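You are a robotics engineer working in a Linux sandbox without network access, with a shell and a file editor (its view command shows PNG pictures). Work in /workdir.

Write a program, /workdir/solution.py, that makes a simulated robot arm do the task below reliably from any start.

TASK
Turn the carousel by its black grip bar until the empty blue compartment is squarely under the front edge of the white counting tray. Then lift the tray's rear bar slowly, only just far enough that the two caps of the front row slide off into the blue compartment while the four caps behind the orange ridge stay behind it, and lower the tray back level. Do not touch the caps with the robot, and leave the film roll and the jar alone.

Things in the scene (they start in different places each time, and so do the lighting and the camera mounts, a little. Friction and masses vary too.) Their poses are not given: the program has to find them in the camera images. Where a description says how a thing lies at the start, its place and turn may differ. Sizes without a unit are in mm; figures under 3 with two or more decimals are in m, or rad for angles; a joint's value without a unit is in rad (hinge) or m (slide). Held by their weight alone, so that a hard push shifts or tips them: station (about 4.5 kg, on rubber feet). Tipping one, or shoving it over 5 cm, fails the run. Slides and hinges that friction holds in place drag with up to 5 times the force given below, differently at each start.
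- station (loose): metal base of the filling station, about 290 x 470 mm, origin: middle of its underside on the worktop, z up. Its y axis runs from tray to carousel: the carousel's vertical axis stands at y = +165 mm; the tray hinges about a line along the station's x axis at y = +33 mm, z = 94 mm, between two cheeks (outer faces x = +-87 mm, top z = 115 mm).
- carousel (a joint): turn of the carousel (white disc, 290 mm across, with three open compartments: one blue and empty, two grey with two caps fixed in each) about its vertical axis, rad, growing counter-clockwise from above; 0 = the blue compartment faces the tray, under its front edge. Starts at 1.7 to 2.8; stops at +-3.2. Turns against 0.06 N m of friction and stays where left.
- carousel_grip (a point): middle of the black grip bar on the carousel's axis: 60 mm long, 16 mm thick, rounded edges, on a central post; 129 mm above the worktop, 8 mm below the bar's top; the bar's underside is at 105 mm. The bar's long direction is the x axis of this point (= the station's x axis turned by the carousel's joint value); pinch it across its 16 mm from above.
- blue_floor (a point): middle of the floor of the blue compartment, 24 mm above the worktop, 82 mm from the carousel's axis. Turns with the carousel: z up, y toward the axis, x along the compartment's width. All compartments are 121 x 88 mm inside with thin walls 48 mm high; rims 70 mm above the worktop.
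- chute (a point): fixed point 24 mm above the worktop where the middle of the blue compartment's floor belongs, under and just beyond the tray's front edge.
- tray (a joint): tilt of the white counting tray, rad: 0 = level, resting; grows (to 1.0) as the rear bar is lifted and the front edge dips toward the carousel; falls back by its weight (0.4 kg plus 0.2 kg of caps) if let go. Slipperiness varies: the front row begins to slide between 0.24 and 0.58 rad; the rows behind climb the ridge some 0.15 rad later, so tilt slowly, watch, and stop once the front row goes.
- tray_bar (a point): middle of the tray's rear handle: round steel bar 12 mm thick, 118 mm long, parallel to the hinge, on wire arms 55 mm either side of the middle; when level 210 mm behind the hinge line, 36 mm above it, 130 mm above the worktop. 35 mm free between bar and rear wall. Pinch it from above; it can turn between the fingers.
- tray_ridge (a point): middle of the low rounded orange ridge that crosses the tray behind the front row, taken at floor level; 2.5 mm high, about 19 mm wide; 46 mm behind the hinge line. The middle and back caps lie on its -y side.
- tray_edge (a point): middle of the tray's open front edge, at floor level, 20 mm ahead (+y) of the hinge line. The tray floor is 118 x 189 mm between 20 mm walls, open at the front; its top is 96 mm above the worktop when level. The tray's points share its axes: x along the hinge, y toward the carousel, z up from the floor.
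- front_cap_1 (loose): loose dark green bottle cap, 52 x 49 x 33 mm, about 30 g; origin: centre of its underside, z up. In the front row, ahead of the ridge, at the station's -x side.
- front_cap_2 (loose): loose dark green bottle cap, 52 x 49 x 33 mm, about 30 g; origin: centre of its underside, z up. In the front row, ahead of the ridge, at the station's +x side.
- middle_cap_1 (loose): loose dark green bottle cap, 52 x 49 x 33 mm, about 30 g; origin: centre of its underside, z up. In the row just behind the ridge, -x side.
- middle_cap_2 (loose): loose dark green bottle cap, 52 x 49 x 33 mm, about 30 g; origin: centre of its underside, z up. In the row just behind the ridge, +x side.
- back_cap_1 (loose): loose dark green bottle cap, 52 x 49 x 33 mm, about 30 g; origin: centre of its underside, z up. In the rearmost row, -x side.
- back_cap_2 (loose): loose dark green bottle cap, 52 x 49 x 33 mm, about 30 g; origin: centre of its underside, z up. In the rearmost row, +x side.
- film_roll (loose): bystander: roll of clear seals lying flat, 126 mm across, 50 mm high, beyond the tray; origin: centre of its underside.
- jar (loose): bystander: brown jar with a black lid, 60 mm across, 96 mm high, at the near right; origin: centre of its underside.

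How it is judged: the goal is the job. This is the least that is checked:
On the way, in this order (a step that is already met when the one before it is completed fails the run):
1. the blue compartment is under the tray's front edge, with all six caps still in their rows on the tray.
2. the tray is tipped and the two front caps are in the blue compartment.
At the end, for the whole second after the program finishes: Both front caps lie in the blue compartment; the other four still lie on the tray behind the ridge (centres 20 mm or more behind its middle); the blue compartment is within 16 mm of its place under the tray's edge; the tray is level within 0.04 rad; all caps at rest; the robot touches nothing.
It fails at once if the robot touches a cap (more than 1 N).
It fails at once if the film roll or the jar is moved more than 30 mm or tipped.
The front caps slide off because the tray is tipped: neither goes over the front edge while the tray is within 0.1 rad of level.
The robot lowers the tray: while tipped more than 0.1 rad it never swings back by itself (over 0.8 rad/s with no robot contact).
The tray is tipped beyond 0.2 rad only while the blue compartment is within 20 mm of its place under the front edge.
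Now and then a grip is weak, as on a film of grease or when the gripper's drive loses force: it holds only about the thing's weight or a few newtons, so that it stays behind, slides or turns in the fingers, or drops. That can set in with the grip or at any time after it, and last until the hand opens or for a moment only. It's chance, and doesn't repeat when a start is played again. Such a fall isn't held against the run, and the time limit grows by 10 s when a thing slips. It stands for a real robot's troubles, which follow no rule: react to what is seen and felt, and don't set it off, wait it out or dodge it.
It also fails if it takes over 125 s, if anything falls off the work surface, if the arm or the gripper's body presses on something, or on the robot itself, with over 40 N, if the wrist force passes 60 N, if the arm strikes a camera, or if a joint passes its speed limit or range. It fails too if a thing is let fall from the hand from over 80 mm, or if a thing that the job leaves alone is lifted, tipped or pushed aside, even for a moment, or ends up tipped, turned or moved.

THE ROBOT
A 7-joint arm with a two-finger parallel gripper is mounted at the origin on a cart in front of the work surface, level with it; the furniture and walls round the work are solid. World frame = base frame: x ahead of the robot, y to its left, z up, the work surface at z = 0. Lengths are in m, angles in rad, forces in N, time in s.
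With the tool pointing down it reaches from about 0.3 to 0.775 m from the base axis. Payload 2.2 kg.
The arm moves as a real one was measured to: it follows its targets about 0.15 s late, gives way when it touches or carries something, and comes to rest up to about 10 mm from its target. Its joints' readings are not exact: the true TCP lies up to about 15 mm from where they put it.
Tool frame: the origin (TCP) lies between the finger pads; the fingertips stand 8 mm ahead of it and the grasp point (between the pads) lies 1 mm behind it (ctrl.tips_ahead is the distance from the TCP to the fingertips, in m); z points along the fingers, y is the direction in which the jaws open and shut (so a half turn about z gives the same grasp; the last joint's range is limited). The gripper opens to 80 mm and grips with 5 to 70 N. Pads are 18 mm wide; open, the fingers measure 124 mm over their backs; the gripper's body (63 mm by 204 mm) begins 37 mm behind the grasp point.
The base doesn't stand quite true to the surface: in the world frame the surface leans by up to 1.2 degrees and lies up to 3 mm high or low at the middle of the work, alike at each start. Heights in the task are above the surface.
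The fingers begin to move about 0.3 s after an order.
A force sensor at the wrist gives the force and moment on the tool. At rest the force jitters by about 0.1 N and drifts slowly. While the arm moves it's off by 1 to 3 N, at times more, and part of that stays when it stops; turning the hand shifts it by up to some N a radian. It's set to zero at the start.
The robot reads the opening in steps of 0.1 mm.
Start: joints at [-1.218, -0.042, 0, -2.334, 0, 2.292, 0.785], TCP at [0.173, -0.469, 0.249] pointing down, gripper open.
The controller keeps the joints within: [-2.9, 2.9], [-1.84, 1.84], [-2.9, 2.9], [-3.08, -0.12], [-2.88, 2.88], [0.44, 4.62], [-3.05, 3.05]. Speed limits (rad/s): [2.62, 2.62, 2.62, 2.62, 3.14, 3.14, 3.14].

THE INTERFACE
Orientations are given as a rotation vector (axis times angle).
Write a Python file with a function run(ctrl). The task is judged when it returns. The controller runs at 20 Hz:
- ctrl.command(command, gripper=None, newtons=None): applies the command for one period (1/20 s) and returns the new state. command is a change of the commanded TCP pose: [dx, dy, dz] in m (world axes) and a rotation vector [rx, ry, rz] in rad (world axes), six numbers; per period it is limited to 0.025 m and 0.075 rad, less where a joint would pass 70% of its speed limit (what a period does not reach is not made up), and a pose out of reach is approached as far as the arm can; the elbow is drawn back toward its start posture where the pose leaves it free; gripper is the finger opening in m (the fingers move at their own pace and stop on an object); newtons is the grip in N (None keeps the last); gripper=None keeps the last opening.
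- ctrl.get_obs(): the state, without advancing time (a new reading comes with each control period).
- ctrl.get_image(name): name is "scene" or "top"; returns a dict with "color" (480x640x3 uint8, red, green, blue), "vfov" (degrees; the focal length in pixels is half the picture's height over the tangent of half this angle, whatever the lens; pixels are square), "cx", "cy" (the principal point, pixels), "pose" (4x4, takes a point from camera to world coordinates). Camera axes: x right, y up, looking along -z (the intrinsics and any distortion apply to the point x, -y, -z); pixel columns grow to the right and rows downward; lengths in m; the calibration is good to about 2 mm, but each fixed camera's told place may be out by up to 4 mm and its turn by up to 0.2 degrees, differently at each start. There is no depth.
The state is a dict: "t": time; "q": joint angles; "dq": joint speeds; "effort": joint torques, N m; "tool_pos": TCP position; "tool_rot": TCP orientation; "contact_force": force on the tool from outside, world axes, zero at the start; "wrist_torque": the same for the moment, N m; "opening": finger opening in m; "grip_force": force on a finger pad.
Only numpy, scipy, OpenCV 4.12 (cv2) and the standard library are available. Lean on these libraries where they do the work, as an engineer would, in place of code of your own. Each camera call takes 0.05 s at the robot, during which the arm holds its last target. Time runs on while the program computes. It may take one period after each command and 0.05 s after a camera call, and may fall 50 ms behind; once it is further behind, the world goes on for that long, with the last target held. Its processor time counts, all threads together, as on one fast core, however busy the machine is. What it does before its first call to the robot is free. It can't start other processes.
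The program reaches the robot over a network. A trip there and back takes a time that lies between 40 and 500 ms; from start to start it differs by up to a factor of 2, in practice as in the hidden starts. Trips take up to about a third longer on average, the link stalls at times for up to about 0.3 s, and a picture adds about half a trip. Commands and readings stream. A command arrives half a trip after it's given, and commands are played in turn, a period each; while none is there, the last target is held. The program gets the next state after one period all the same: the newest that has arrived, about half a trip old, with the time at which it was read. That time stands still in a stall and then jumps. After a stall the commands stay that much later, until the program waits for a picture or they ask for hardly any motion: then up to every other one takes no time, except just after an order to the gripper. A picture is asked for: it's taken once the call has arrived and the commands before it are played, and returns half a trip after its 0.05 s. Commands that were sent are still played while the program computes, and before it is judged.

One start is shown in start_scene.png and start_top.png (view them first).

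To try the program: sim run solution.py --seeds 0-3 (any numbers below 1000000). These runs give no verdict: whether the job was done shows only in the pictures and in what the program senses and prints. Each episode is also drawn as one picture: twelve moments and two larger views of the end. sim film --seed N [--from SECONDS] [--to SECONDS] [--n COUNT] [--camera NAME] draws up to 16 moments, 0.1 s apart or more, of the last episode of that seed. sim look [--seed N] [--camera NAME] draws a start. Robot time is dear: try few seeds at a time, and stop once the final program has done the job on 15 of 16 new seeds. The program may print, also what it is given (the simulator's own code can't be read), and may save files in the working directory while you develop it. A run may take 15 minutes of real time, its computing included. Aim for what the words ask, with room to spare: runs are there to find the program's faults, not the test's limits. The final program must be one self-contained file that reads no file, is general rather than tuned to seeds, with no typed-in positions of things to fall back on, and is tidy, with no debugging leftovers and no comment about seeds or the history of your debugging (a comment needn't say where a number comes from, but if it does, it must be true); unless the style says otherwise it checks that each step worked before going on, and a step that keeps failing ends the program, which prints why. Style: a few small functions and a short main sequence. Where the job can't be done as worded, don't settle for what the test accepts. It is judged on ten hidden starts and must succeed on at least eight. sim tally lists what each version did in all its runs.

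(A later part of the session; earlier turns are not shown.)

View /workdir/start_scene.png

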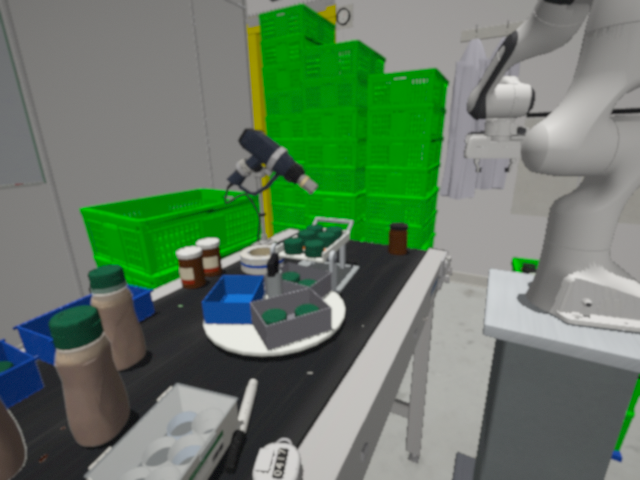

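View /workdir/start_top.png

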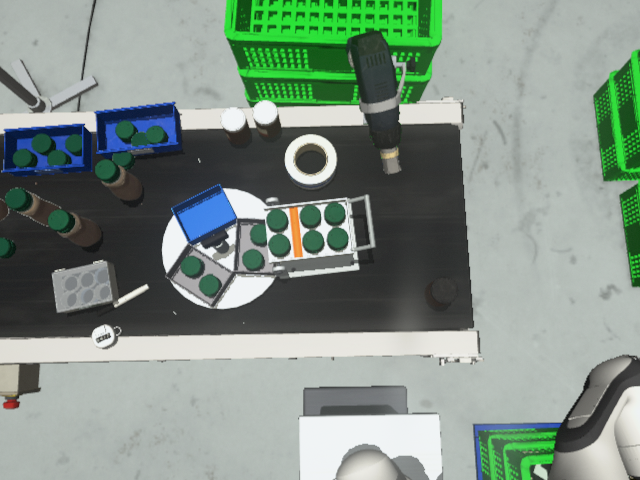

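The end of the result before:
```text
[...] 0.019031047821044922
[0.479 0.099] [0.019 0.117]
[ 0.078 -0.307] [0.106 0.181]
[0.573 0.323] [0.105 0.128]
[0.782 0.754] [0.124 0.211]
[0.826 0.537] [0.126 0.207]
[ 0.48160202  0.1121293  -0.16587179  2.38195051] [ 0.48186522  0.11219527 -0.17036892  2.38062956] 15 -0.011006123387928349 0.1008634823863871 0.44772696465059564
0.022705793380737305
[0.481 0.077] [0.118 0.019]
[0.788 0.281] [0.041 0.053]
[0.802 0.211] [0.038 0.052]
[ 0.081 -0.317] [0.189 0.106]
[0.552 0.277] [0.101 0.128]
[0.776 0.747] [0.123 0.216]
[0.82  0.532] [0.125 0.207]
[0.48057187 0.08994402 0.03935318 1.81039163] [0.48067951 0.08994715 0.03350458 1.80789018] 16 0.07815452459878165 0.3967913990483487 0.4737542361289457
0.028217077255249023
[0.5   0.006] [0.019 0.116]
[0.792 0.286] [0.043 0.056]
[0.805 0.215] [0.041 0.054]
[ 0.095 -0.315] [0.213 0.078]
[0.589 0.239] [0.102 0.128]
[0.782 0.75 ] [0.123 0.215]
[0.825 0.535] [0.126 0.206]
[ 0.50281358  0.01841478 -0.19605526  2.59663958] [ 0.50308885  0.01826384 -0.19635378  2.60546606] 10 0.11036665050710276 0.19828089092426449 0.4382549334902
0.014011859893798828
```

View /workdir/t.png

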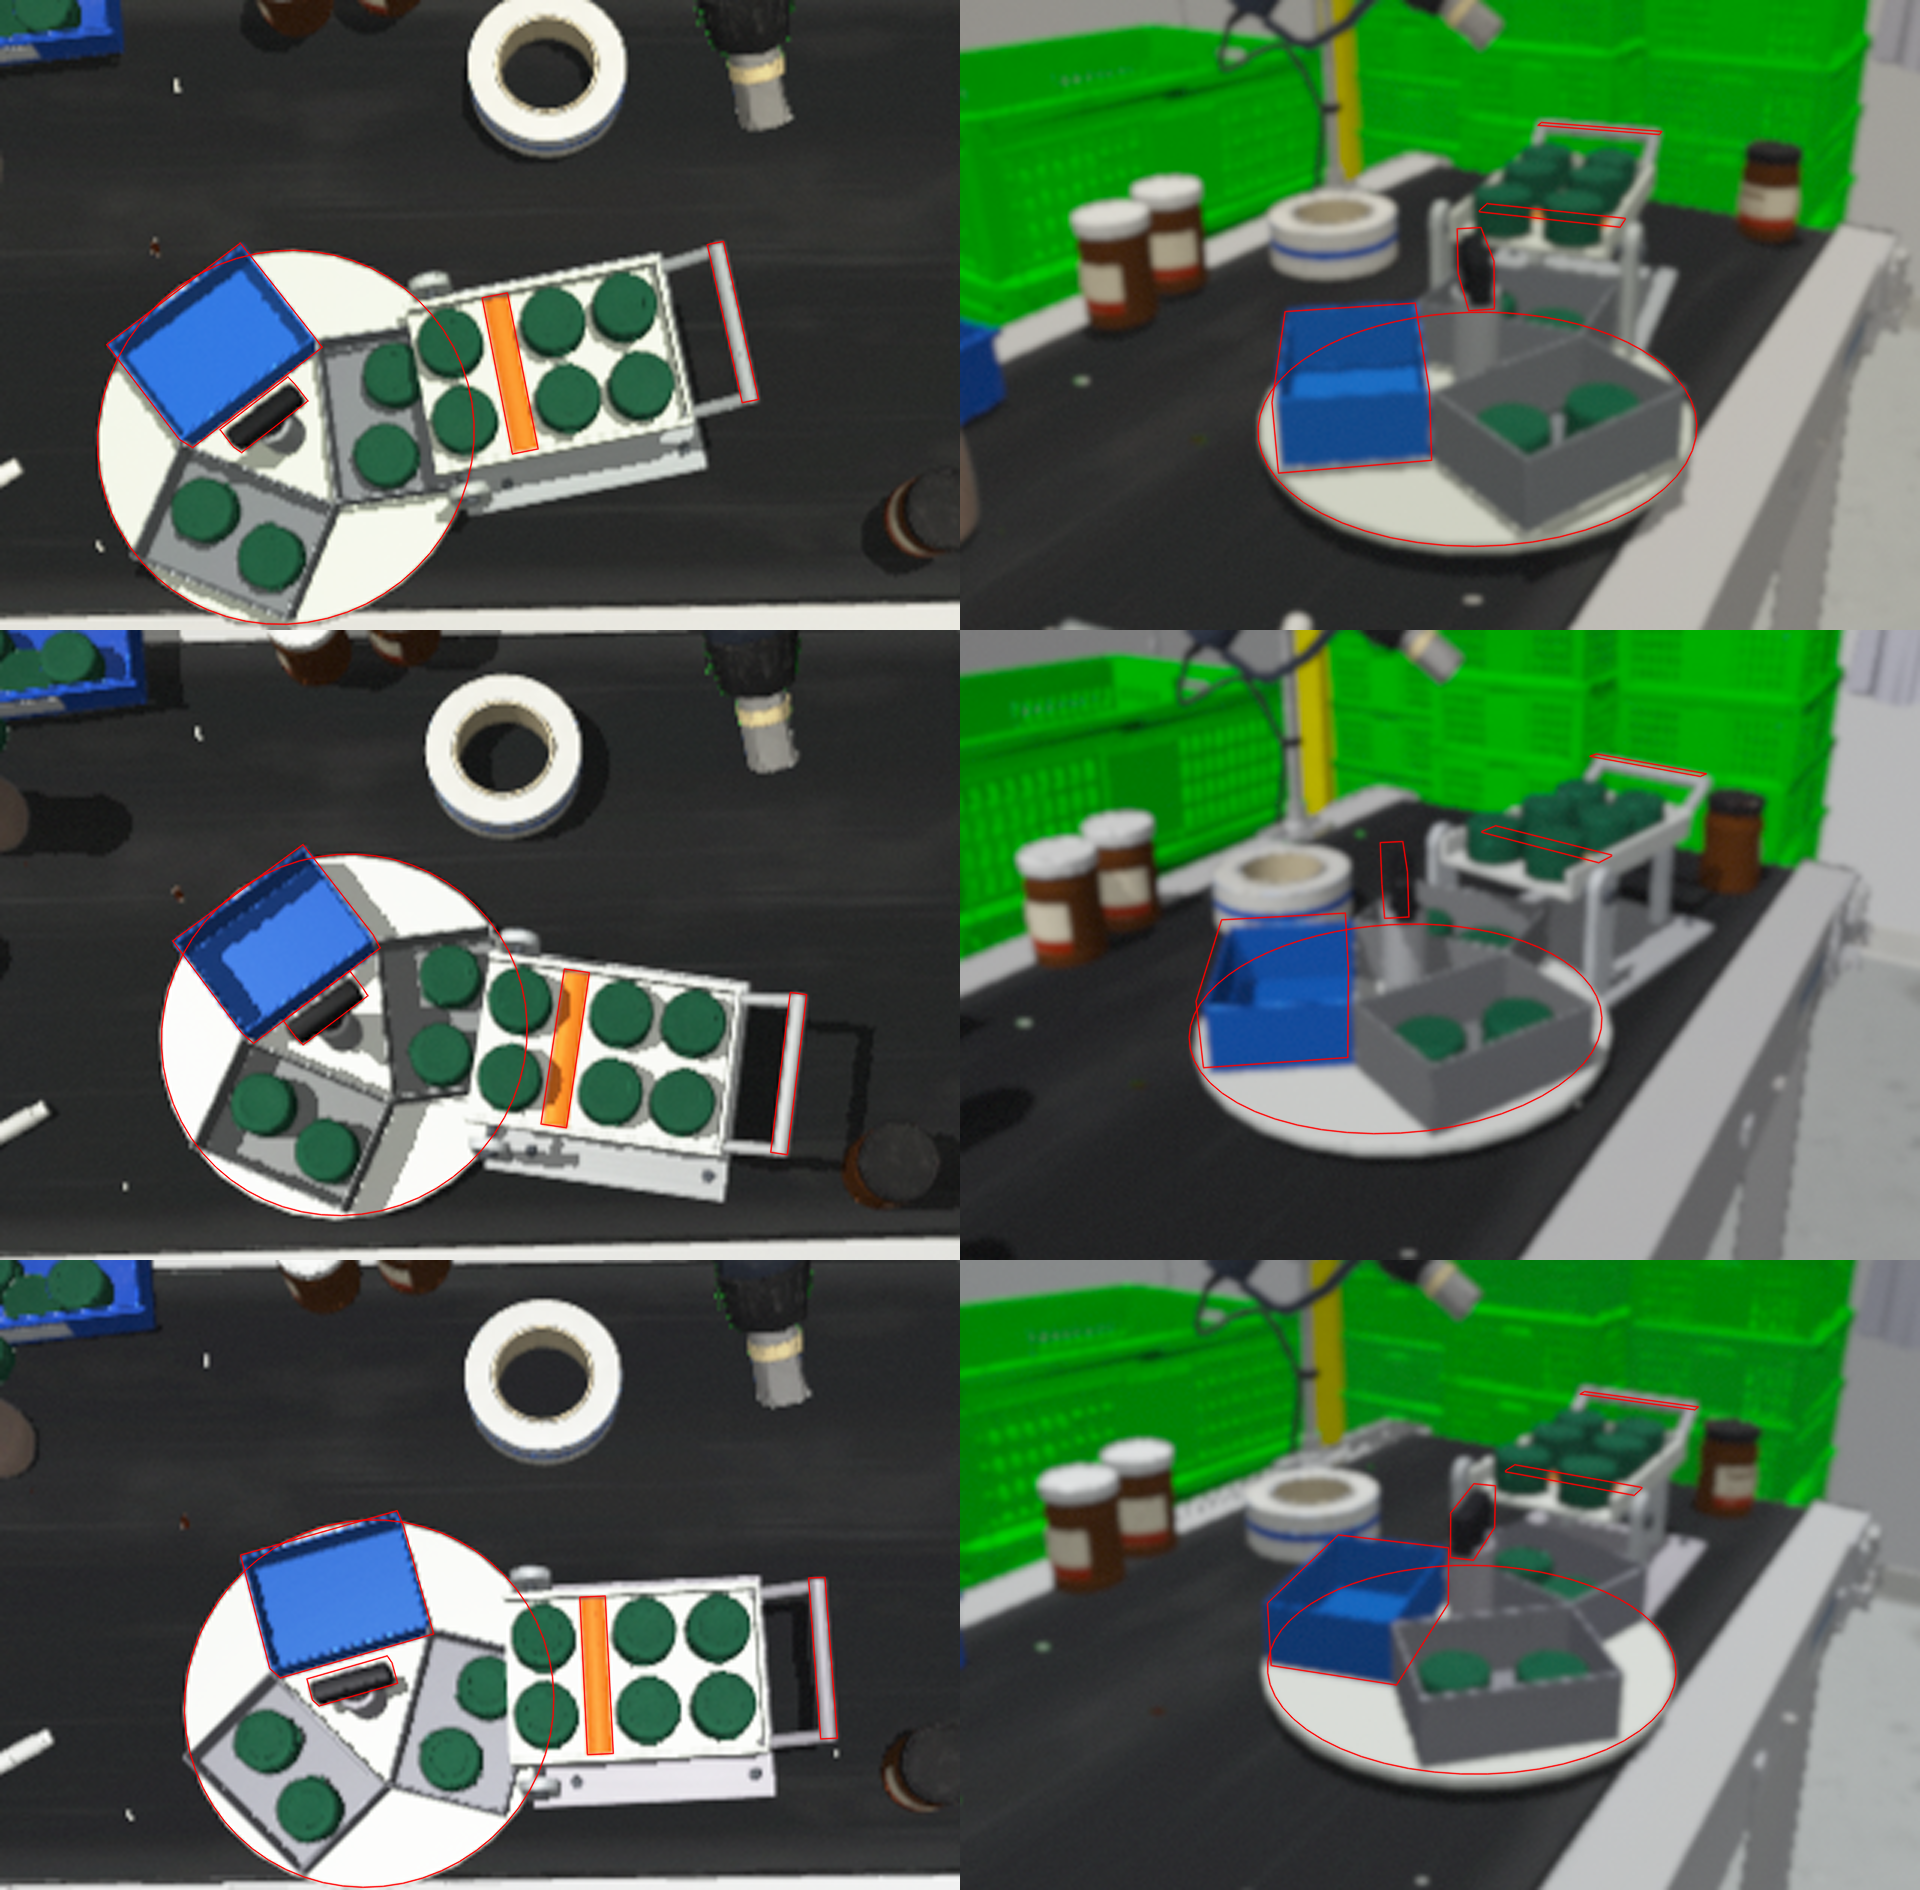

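```bash
cd /workdir; cat > rec.py <<'E'

# ---- recording harness (development only)
import pickle as _pickle, time as _time, traceback as _tb, builtins as _b
class _Rec:
    def __init__(s, c): s.c=c; s.log=[]; s.imgs=[]; s.msgs=[]; s.tips_ahead=c.tips_ahead; s.t=0
    def command(s, cmd, gripper=None, newtons=None):
        o=s.c.command(cmd, gripper=gripper, newtons=newtons); s.t=o['t']
        s.log.append(dict(o, cmd=np.array(cmd,float), g=gripper, n=newtons)); return o
    def get_obs(s): return s.c.get_obs()
    def get_image(s, n):
        im=s.c.get_image(n); s.t=s.c.get_obs()['t']; s.imgs.append((len(s.log), s.t, n, im)); return im
_run=run
def run(ctrl):
    global print
    r=_Rec(ctrl)
    def print(*a): r.msgs.append((len(r.log),r.t,a)); _b.print(f'[{r.t:5.1f} #{len(r.log)}]',*a)
    try: _run(r)
    except Exception: _b.print(_tb.format_exc())
    name=f'data/r{_time.time_ns()%10**9}.pkl'; _b.print(name)
    _pickle.dump((r.log,r.imgs,r.msgs),open(name,'wb'))
E
sed '/^if __name__/,$d' vis.py | grep -v 'print(' > e1.py; cat >> e1.py <<'E'
def hand(yaw): return rot("z",yaw)*rot("x",np.pi)
class Arm:
    def __init__(s,c):
        s.c=c; s.o=c.get_obs(); s.p=s.o['tool_pos'].copy(); s.R=Rotation.from_rotvec(s.o['tool_rot']); m=s.R.as_matrix(); s.yaw=np.arctan2(m[1,0],m[0,0])
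    def step(s,p,yaw,**k):
        R=hand(yaw); s.o=s.c.command(np.r_[p-s.p,(R*s.R.inv()).as_rotvec()],**k); s.p=np.array(p); s.R=R; s.yaw=yaw
    def hold(s,t,**k):
        for i in range(int(t*20)): s.step(s.p,s.yaw,**k)
    def move(s,p,yaw,T,**k):
        p0,y0=s.p,s.yaw
        for u in np.linspace(0,1,int(T*20)+1)[1:]:
            w=u*u*(3-2*u); s.step(p0+(p-p0)*w,y0+(yaw-y0)*w,**k)
    def rep(s,m):
        print(m,'cmd',np.round(s.p*1e3,1),'err',np.round((s.o['tool_pos']-s.p)*1e3,1),'rot',np.round((Rotation.from_rotvec(s.o['tool_rot'])*s.R.inv()).as_rotvec(),3),'F',np.round(s.o['contact_force'],1),'M',np.round(s.o['wrist_torque'],2),round(s.o['opening'],4),round(s.o['grip_force'],1))
def run(c):
    p=find_station(c.get_image('top')); a=Arm(c)
    g=on_station(p,GRIP); yaw=p[2]+p[3]
    a.move(g+(0,0,.1),yaw,5,gripper=0.0,newtons=10); a.hold(1.5); a.rep('above')
    a.move(g+(0,0,.04),yaw,1); a.hold(1.5); a.rep('near')
    c.get_image('top');c.get_image('scene')
    for d in ((.004,0,0),(.004,0,0),(-.004,0,0),(-.004,0,0),(0,.004,0),(0,.004,0),(0,-.004,0),(0,-.004,0)):
        a.move(a.p+d,yaw,.3); a.hold(1); a.rep('nudge')
    e=a.o['tool_pos']-a.p; a.move(a.p-e*(1,1,0),yaw,.3); a.hold(1); a.rep('corr')
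    f0=a.o['contact_force'][2]
    for i in range(200):
        a.step(a.p-(0,0,.0003),yaw)
        if a.o['contact_force'][2]-f0>4: break
    a.rep('touch'); a.hold(1); a.rep('touch'); z=a.o['tool_pos'][2]
    c.get_image('scene')
    a.move(a.p+(0,0,.015),yaw,.6); a.hold(1.2,gripper=.05); a.rep('open')
    a.move(np.r_[a.p[:2],z-.02-(a.o['tool_pos']-a.p)[2]],yaw,1); a.hold(1); a.rep('down')
    c.get_image('scene')
    a.hold(2,gripper=0,newtons=10); a.rep('pinch10')
    a.hold(1,gripper=0,newtons=40); a.rep('pinch40')
    for d in ((.003,0,0),(-.006,0,0),(.003,0,0),(0,.003,0),(0,-.006,0),(0,.003,0)):
        a.move(a.p+d,yaw,.3); a.hold(1); a.rep('nudge')
    for k in range(3):
        a.move(a.p,a.yaw-.2,1); a.hold(1); a.rep('turn')
    c.get_image('top')
    a.hold(1.2,gripper=.05); a.rep('open')
    a.move(a.p+(0,0,.08),a.yaw,1)
    b=on_tray(p,0,BAR)
    a.move(b+(0,0,.08),p[2],3,gripper=0); a.move(b+(0,0,.04),p[2],1);a.hold(1); a.rep('bar')
    c.get_image('top');c.get_image('scene')
    e=a.o['tool_pos']-a.p; a.move(a.p-e*(1,1,0),a.yaw,.3); a.hold(1); a.rep('corr')
    f0=a.o['contact_force'][2]
    for i in range(200):
        a.step(a.p-(0,0,.0003),a.yaw)
        if a.o['contact_force'][2]-f0>4: break
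    a.rep('touch'); a.hold(1); a.rep('touch')
    c.get_image('scene')
    a.move(a.p+(0,0,.05),a.yaw,1)
E
cat rec.py >> e1.py; sim run e1.py --seeds 0; ls pics
```

```text
seed 0: ran (69.2 s)
  peaks (forces smoothed over 0.04 s; joint_speed as a share of its limit): {'wrist_N': 8.87, 'joint_speed': 0.21}
  printed:
    [  6.9 #130] above cmd [535.3 180.1 229. ] err [-1.2 -0.5 -0.7] rot [ 0.012 -0.017 -0.017] F [ 0.1 -1.6  0.3] M [-0.1   0.01  0.  ] 0.0005 0.0
    [  9.4 #180] near cmd [535.3 180.1 169. ] err [-2.4 -1.8  0.3] rot [-0.006  0.017 -0.014] F [ 0.1 -1.6  0.2] M [-0.08 -0.03  0.02] 0.0005 0.0
    [ 11.8 #206] nudge cmd [539.3 180.1 169. ] err [-4.6 -3.3  0.9] rot [-0.011  0.012 -0.011] F [-0.1 -1.7  0.1] M [-0.07 -0.02  0.01] 0.0005 0.0
    [ 13.1 #232] nudge cmd [543.3 180.1 169. ] err [-4.9 -3.7  1.7] rot [-0.012  0.007 -0.009] F [ 0.2 -1.6  0.2] M [-0.07 -0.02  0.01] 0.0005 0.0
    [ 14.5 #258] nudge cmd [539.3 180.1 169. ] err [-1.3 -2.5  1.6] rot [-0.012  0.007 -0.009] F [ 0.  -1.6  0.1] M [-0.07 -0.02  0.01] 0.0005 0.0
    [ 15.8 #284] nudge cmd [535.3 180.1 169. ] err [ 0.  -2.1 -0.6] rot [-0.013  0.013 -0.008] F [ 0.1 -1.6 -0.1] M [-0.08 -0.03  0.02] 0.0005 0.0
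    [ 17.1 #310] nudge cmd [535.3 184.1 169. ] err [-1.2 -2.6 -0.6] rot [-0.013  0.013 -0.003] F [ 0.1 -1.7 -0.1] M [-0.06 -0.03  0.02] 0.0005 0.0
    [ 18.4 #336] nudge cmd [535.3 188.1 169. ] err [-2.4 -3.1 -0.6] rot [-0.012  0.013  0.002] F [ 0.1 -1.4  0.1] M [-0.06 -0.03  0.01] 0.0005 0.0
    [ 19.6 #362] nudge cmd [535.3 184.1 169. ] err [-1.1 -2.6 -0.6] rot [-0.014  0.013 -0.004] F [ 0.1 -1.3 -0.1] M [-0.05 -0.02  0.02] 0.0005 0.0
    [ 20.9 #388] nudge cmd [535.3 180.1 169. ] err [-0.1 -1.9 -0.6] rot [-0.015  0.012 -0.009] F [ 0.2 -1.6  0. ] M [-0.05 -0.02  0.02] 0.0005 0.0
    [ 22.1 #414] corr cmd [535.3 181.9 169. ] err [-0.4 -2.9 -0.7] rot [-0.015  0.012 -0.007] F [ 0.1 -1.3 -0. ] M [-0.05 -0.02  0.01] 0.0005 0.0
    [ 26.7 #502] touch cmd [535.3 181.9 142.6] err [-2.2 -3.3  9.3] rot [-0.015  0.014 -0.007] F [-1.2 -2.   4.1] M [-0.16  0.25  0.01] 0.0005 2.0
    [ 27.6 #522] touch cmd [535.3 181.9 142.6] err [-2.3 -3.3  9.2] rot [-0.014  0.014 -0.007] F [-2.5 -2.5  8.5] M [-0.28  0.57  0.03] 0.0005 4.1
    [ 30.0 #558] open cmd [535.3 181.9 157.6] err [-0.1 -2.6 -3.7] rot [-0.013  0.009 -0.007] F [ 0.  -1.5  0. ] M [-0.06 -0.01  0.01] 0.0286 0.0
    [ 32.0 #598] down cmd [535.3 181.9 135.5] err [-2.4 -3.1  1.7] rot [-0.014  0.014 -0.007] F [ 0.1 -1.4  0.2] M [-0.06 -0.02  0.01] 0.05 0.0
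    [ 34.6 #638] pinch10 cmd [535.3 181.9 135.5] err [-2.  -2.7  1.7] rot [-0.013  0.012 -0.007] F [-1.6 -2.5  2.8] M [-0.21  0.31  0.07] 0.0162 10.0
    [ 35.6 #658] pinch40 cmd [535.3 181.9 135.5] err [-2.  -2.7  1.7] rot [-0.012  0.012 -0.006] F [-1.6 -2.5  2.5] M [-0.06  0.19  0.1 ] 0.0158 39.9
    [ 36.9 #684] nudge cmd [538.3 181.9 135.5] err [-5.  -2.7  1.7] rot [-0.012  0.012 -0.006] F [-1.7 -2.1  2.3] M [-0.04  0.21  0.08] 0.0158 39.9
    [ 38.2 #710] nudge cmd [532.3 181.9 135.5] err [ 1.  -2.7  1.7] rot [-0.013  0.012 -0.006] F [-0.8 -2.3  3.3] M [-0.03  0.02  0.08] 0.0158 39.9
    [ 39.5 #736] nudge cmd [535.3 181.9 135.5] err [-2.  -2.7  1.7] rot [-0.013  0.012 -0.006] F [-1.3 -2.2  3.4] M [-0.05  0.12  0.08] 0.0158 39.9
    [ 40.8 #762] nudge cmd [535.3 184.9 135.5] err [-2.  -5.6  1.7] rot [-0.012  0.012 -0.006] F [-0.8 -3.8  3.3] M [-0.38  0.07  0.09] 0.0158 39.9
    [ 42.1 #788] nudge cmd [535.3 178.9 135.5] err [-2.   0.3  1.7] rot [-0.012  0.013 -0.006] F [-1.7 -0.9  3.3] M [0.23 0.25 0.06] 0.0158 39.9
    [ 43.4 #814] nudge cmd [535.3 181.9 135.5] err [-2.  -2.7  1.7] rot [-0.012  0.013 -0.006] F [-1.7 -1.5  3.2] M [0.07 0.2  0.06] 0.0158 39.9
    [ 45.4 #854] turn cmd [535.3 181.9 135.5] err [-1.8 -2.5  1.8] rot [-0.007  0.013  0.03 ] F [ 0.2 -1.4 -1.2] M [ 0.2  -0.22  0.3 ] 0.0159 40.0
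    [ 47.4 #894] turn cmd [535.3 181.9 135.5] err [-1.4 -2.2  1.8] rot [-0.006  0.011  0.029] F [ 0.  -1.2 -0.8] M [ 0.27 -0.28  0.3 ] 0.0159 40.0
    [ 49.4 #934] turn cmd [535.3 181.9 135.5] err [-1.1 -2.1  1.8] rot [-0.005  0.01   0.029] F [ 0.2 -1.3 -0.8] M [ 0.33 -0.35  0.31] 0.0159 40.1
    [ 51.3 #958] open cmd [535.3 181.9 135.5] err [-1.1 -2.1  1.7] rot [-0.005  0.01   0.015] F [-0.5 -1.6  0.2] M [-0.07  0.01  0.01] 0.05 0.0
    [ 57.3 #1078] bar cmd [ 468.6 -155.3  170. ] err [-2.7 -0.1  0.9] rot [-0.002  0.02   0.014] F [-0.9 -0.2  0.3] M [0.02 0.   0.01] 0.0004 0.0
    [ 59.7 #1104] corr cmd [ 471.3 -155.3  170. ] err [-4.5  0.9  0.9] rot [0.001 0.015 0.015] F [-0.7 -0.1 -0. ] M [0.02 0.   0.01] 0.0004 0.0
    [ 65.0 #1207] touch cmd [ 471.3 -155.3  139.1] err [-2.7  0.8  9. ] rot [0.005 0.015 0.012] F [-1.8  0.2  4.4] M [0.08 0.24 0.  ] 0.0004 1.9
    [ 65.9 #1227] touch cmd [ 471.3 -155.3  139.1] err [-2.7  0.8  8.6] rot [0.005 0.013 0.012] F [-2.6  0.7  7.1] M [0.14 0.4  0.  ] 0.0004 3.3
    data/r632523290.pkl
seed 0 drawn, picture: /workdir/pics/film_5_0.png
1 run
film_5_0.png
```

View /workdir/pics/film_5_0.png

```bash
cd /workdir; cat > plot.py <<'E'
import cv2,numpy as np,pickle
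def plot(series,name,t):
    W,H=1700,230; rows=[]
    for title,Y in series:
        Y=np.array(Y,float).reshape(len(t),-1); im=np.full((H,W,3),255,np.uint8)
        lo,hi=Y.min(),Y.max()+1e-9
        X=(t-t[0])/(t[-1]-t[0])*(W-70)+60
        for s in np.arange(np.ceil(t[0]),t[-1],max(1,int((t[-1]-t[0])/30))):
            x=int((s-t[0])/(t[-1]-t[0])*(W-70)+60); cv2.line(im,(x,0),(x,H),(230,230,230)); cv2.putText(im,f'{s:.0f}',(x,H-2),0,.4,(0,0,0))
        for v in np.linspace(lo,hi,5):
            y=int(H-15-(v-lo)/(hi-lo)*(H-30)); cv2.line(im,(60,y),(W,y),(230,230,230)); cv2.putText(im,f'{v:.3g}',(0,y+4),0,.4,(0,0,0))
        for k in range(Y.shape[1]):
            cv2.polylines(im,[np.c_[X,H-15-(Y[:,k]-lo)/(hi-lo)*(H-30)].astype(np.int32)],False,[(0,0,220),(0,160,0),(220,0,0),(0,0,0)][k%4],1,cv2.LINE_AA)
        cv2.putText(im,title,(70,14),0,.55,(0,0,0)); rows.append(im)
    cv2.imwrite(name,np.vstack(rows))
if __name__=='__main__':
    import sys
    log,imgs,msgs=pickle.load(open(sys.argv[1],'rb'))
    A=lambda k:np.array([l[k] for l in log])
    t=A('t'); cmd=log[0]['tool_pos']+np.cumsum(A('cmd')[:,:3],0)
    m=(t>float(sys.argv[2]))&(t<float(sys.argv[3]))
    P=A('tool_pos')[m]
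    plot([('pos',(P-P[-1])*1e3),('z, cmd z',np.c_[P[:,2],cmd[m][:,2]]*1e3),('err',(P-cmd[m])*1e3),('F',A('contact_force')[m]),('M',A('wrist_torque')[m]),('open,grip',np.c_[A('opening')*1e3,A('grip_force')][m])],'p.png',t[m])
E
python3 plot.py data/r632523290.pkl 21 52
python3 - <<'E'
import pickle,cv2,numpy as np
log,imgs,msgs=pickle.load(open('/workdir/data/r632523290.pkl','rb'))
L=[im['color'][...,::-1] for _,_,n,im in imgs[1:]]
L+= [L[0]*0]*(9-len(L))
cv2.imwrite('/workdir/t.png',np.vstack([np.hstack(L[i:i+3]) for i in (0,3,6)]))
E
```

View /workdir/p.png

View /workdir/t.png

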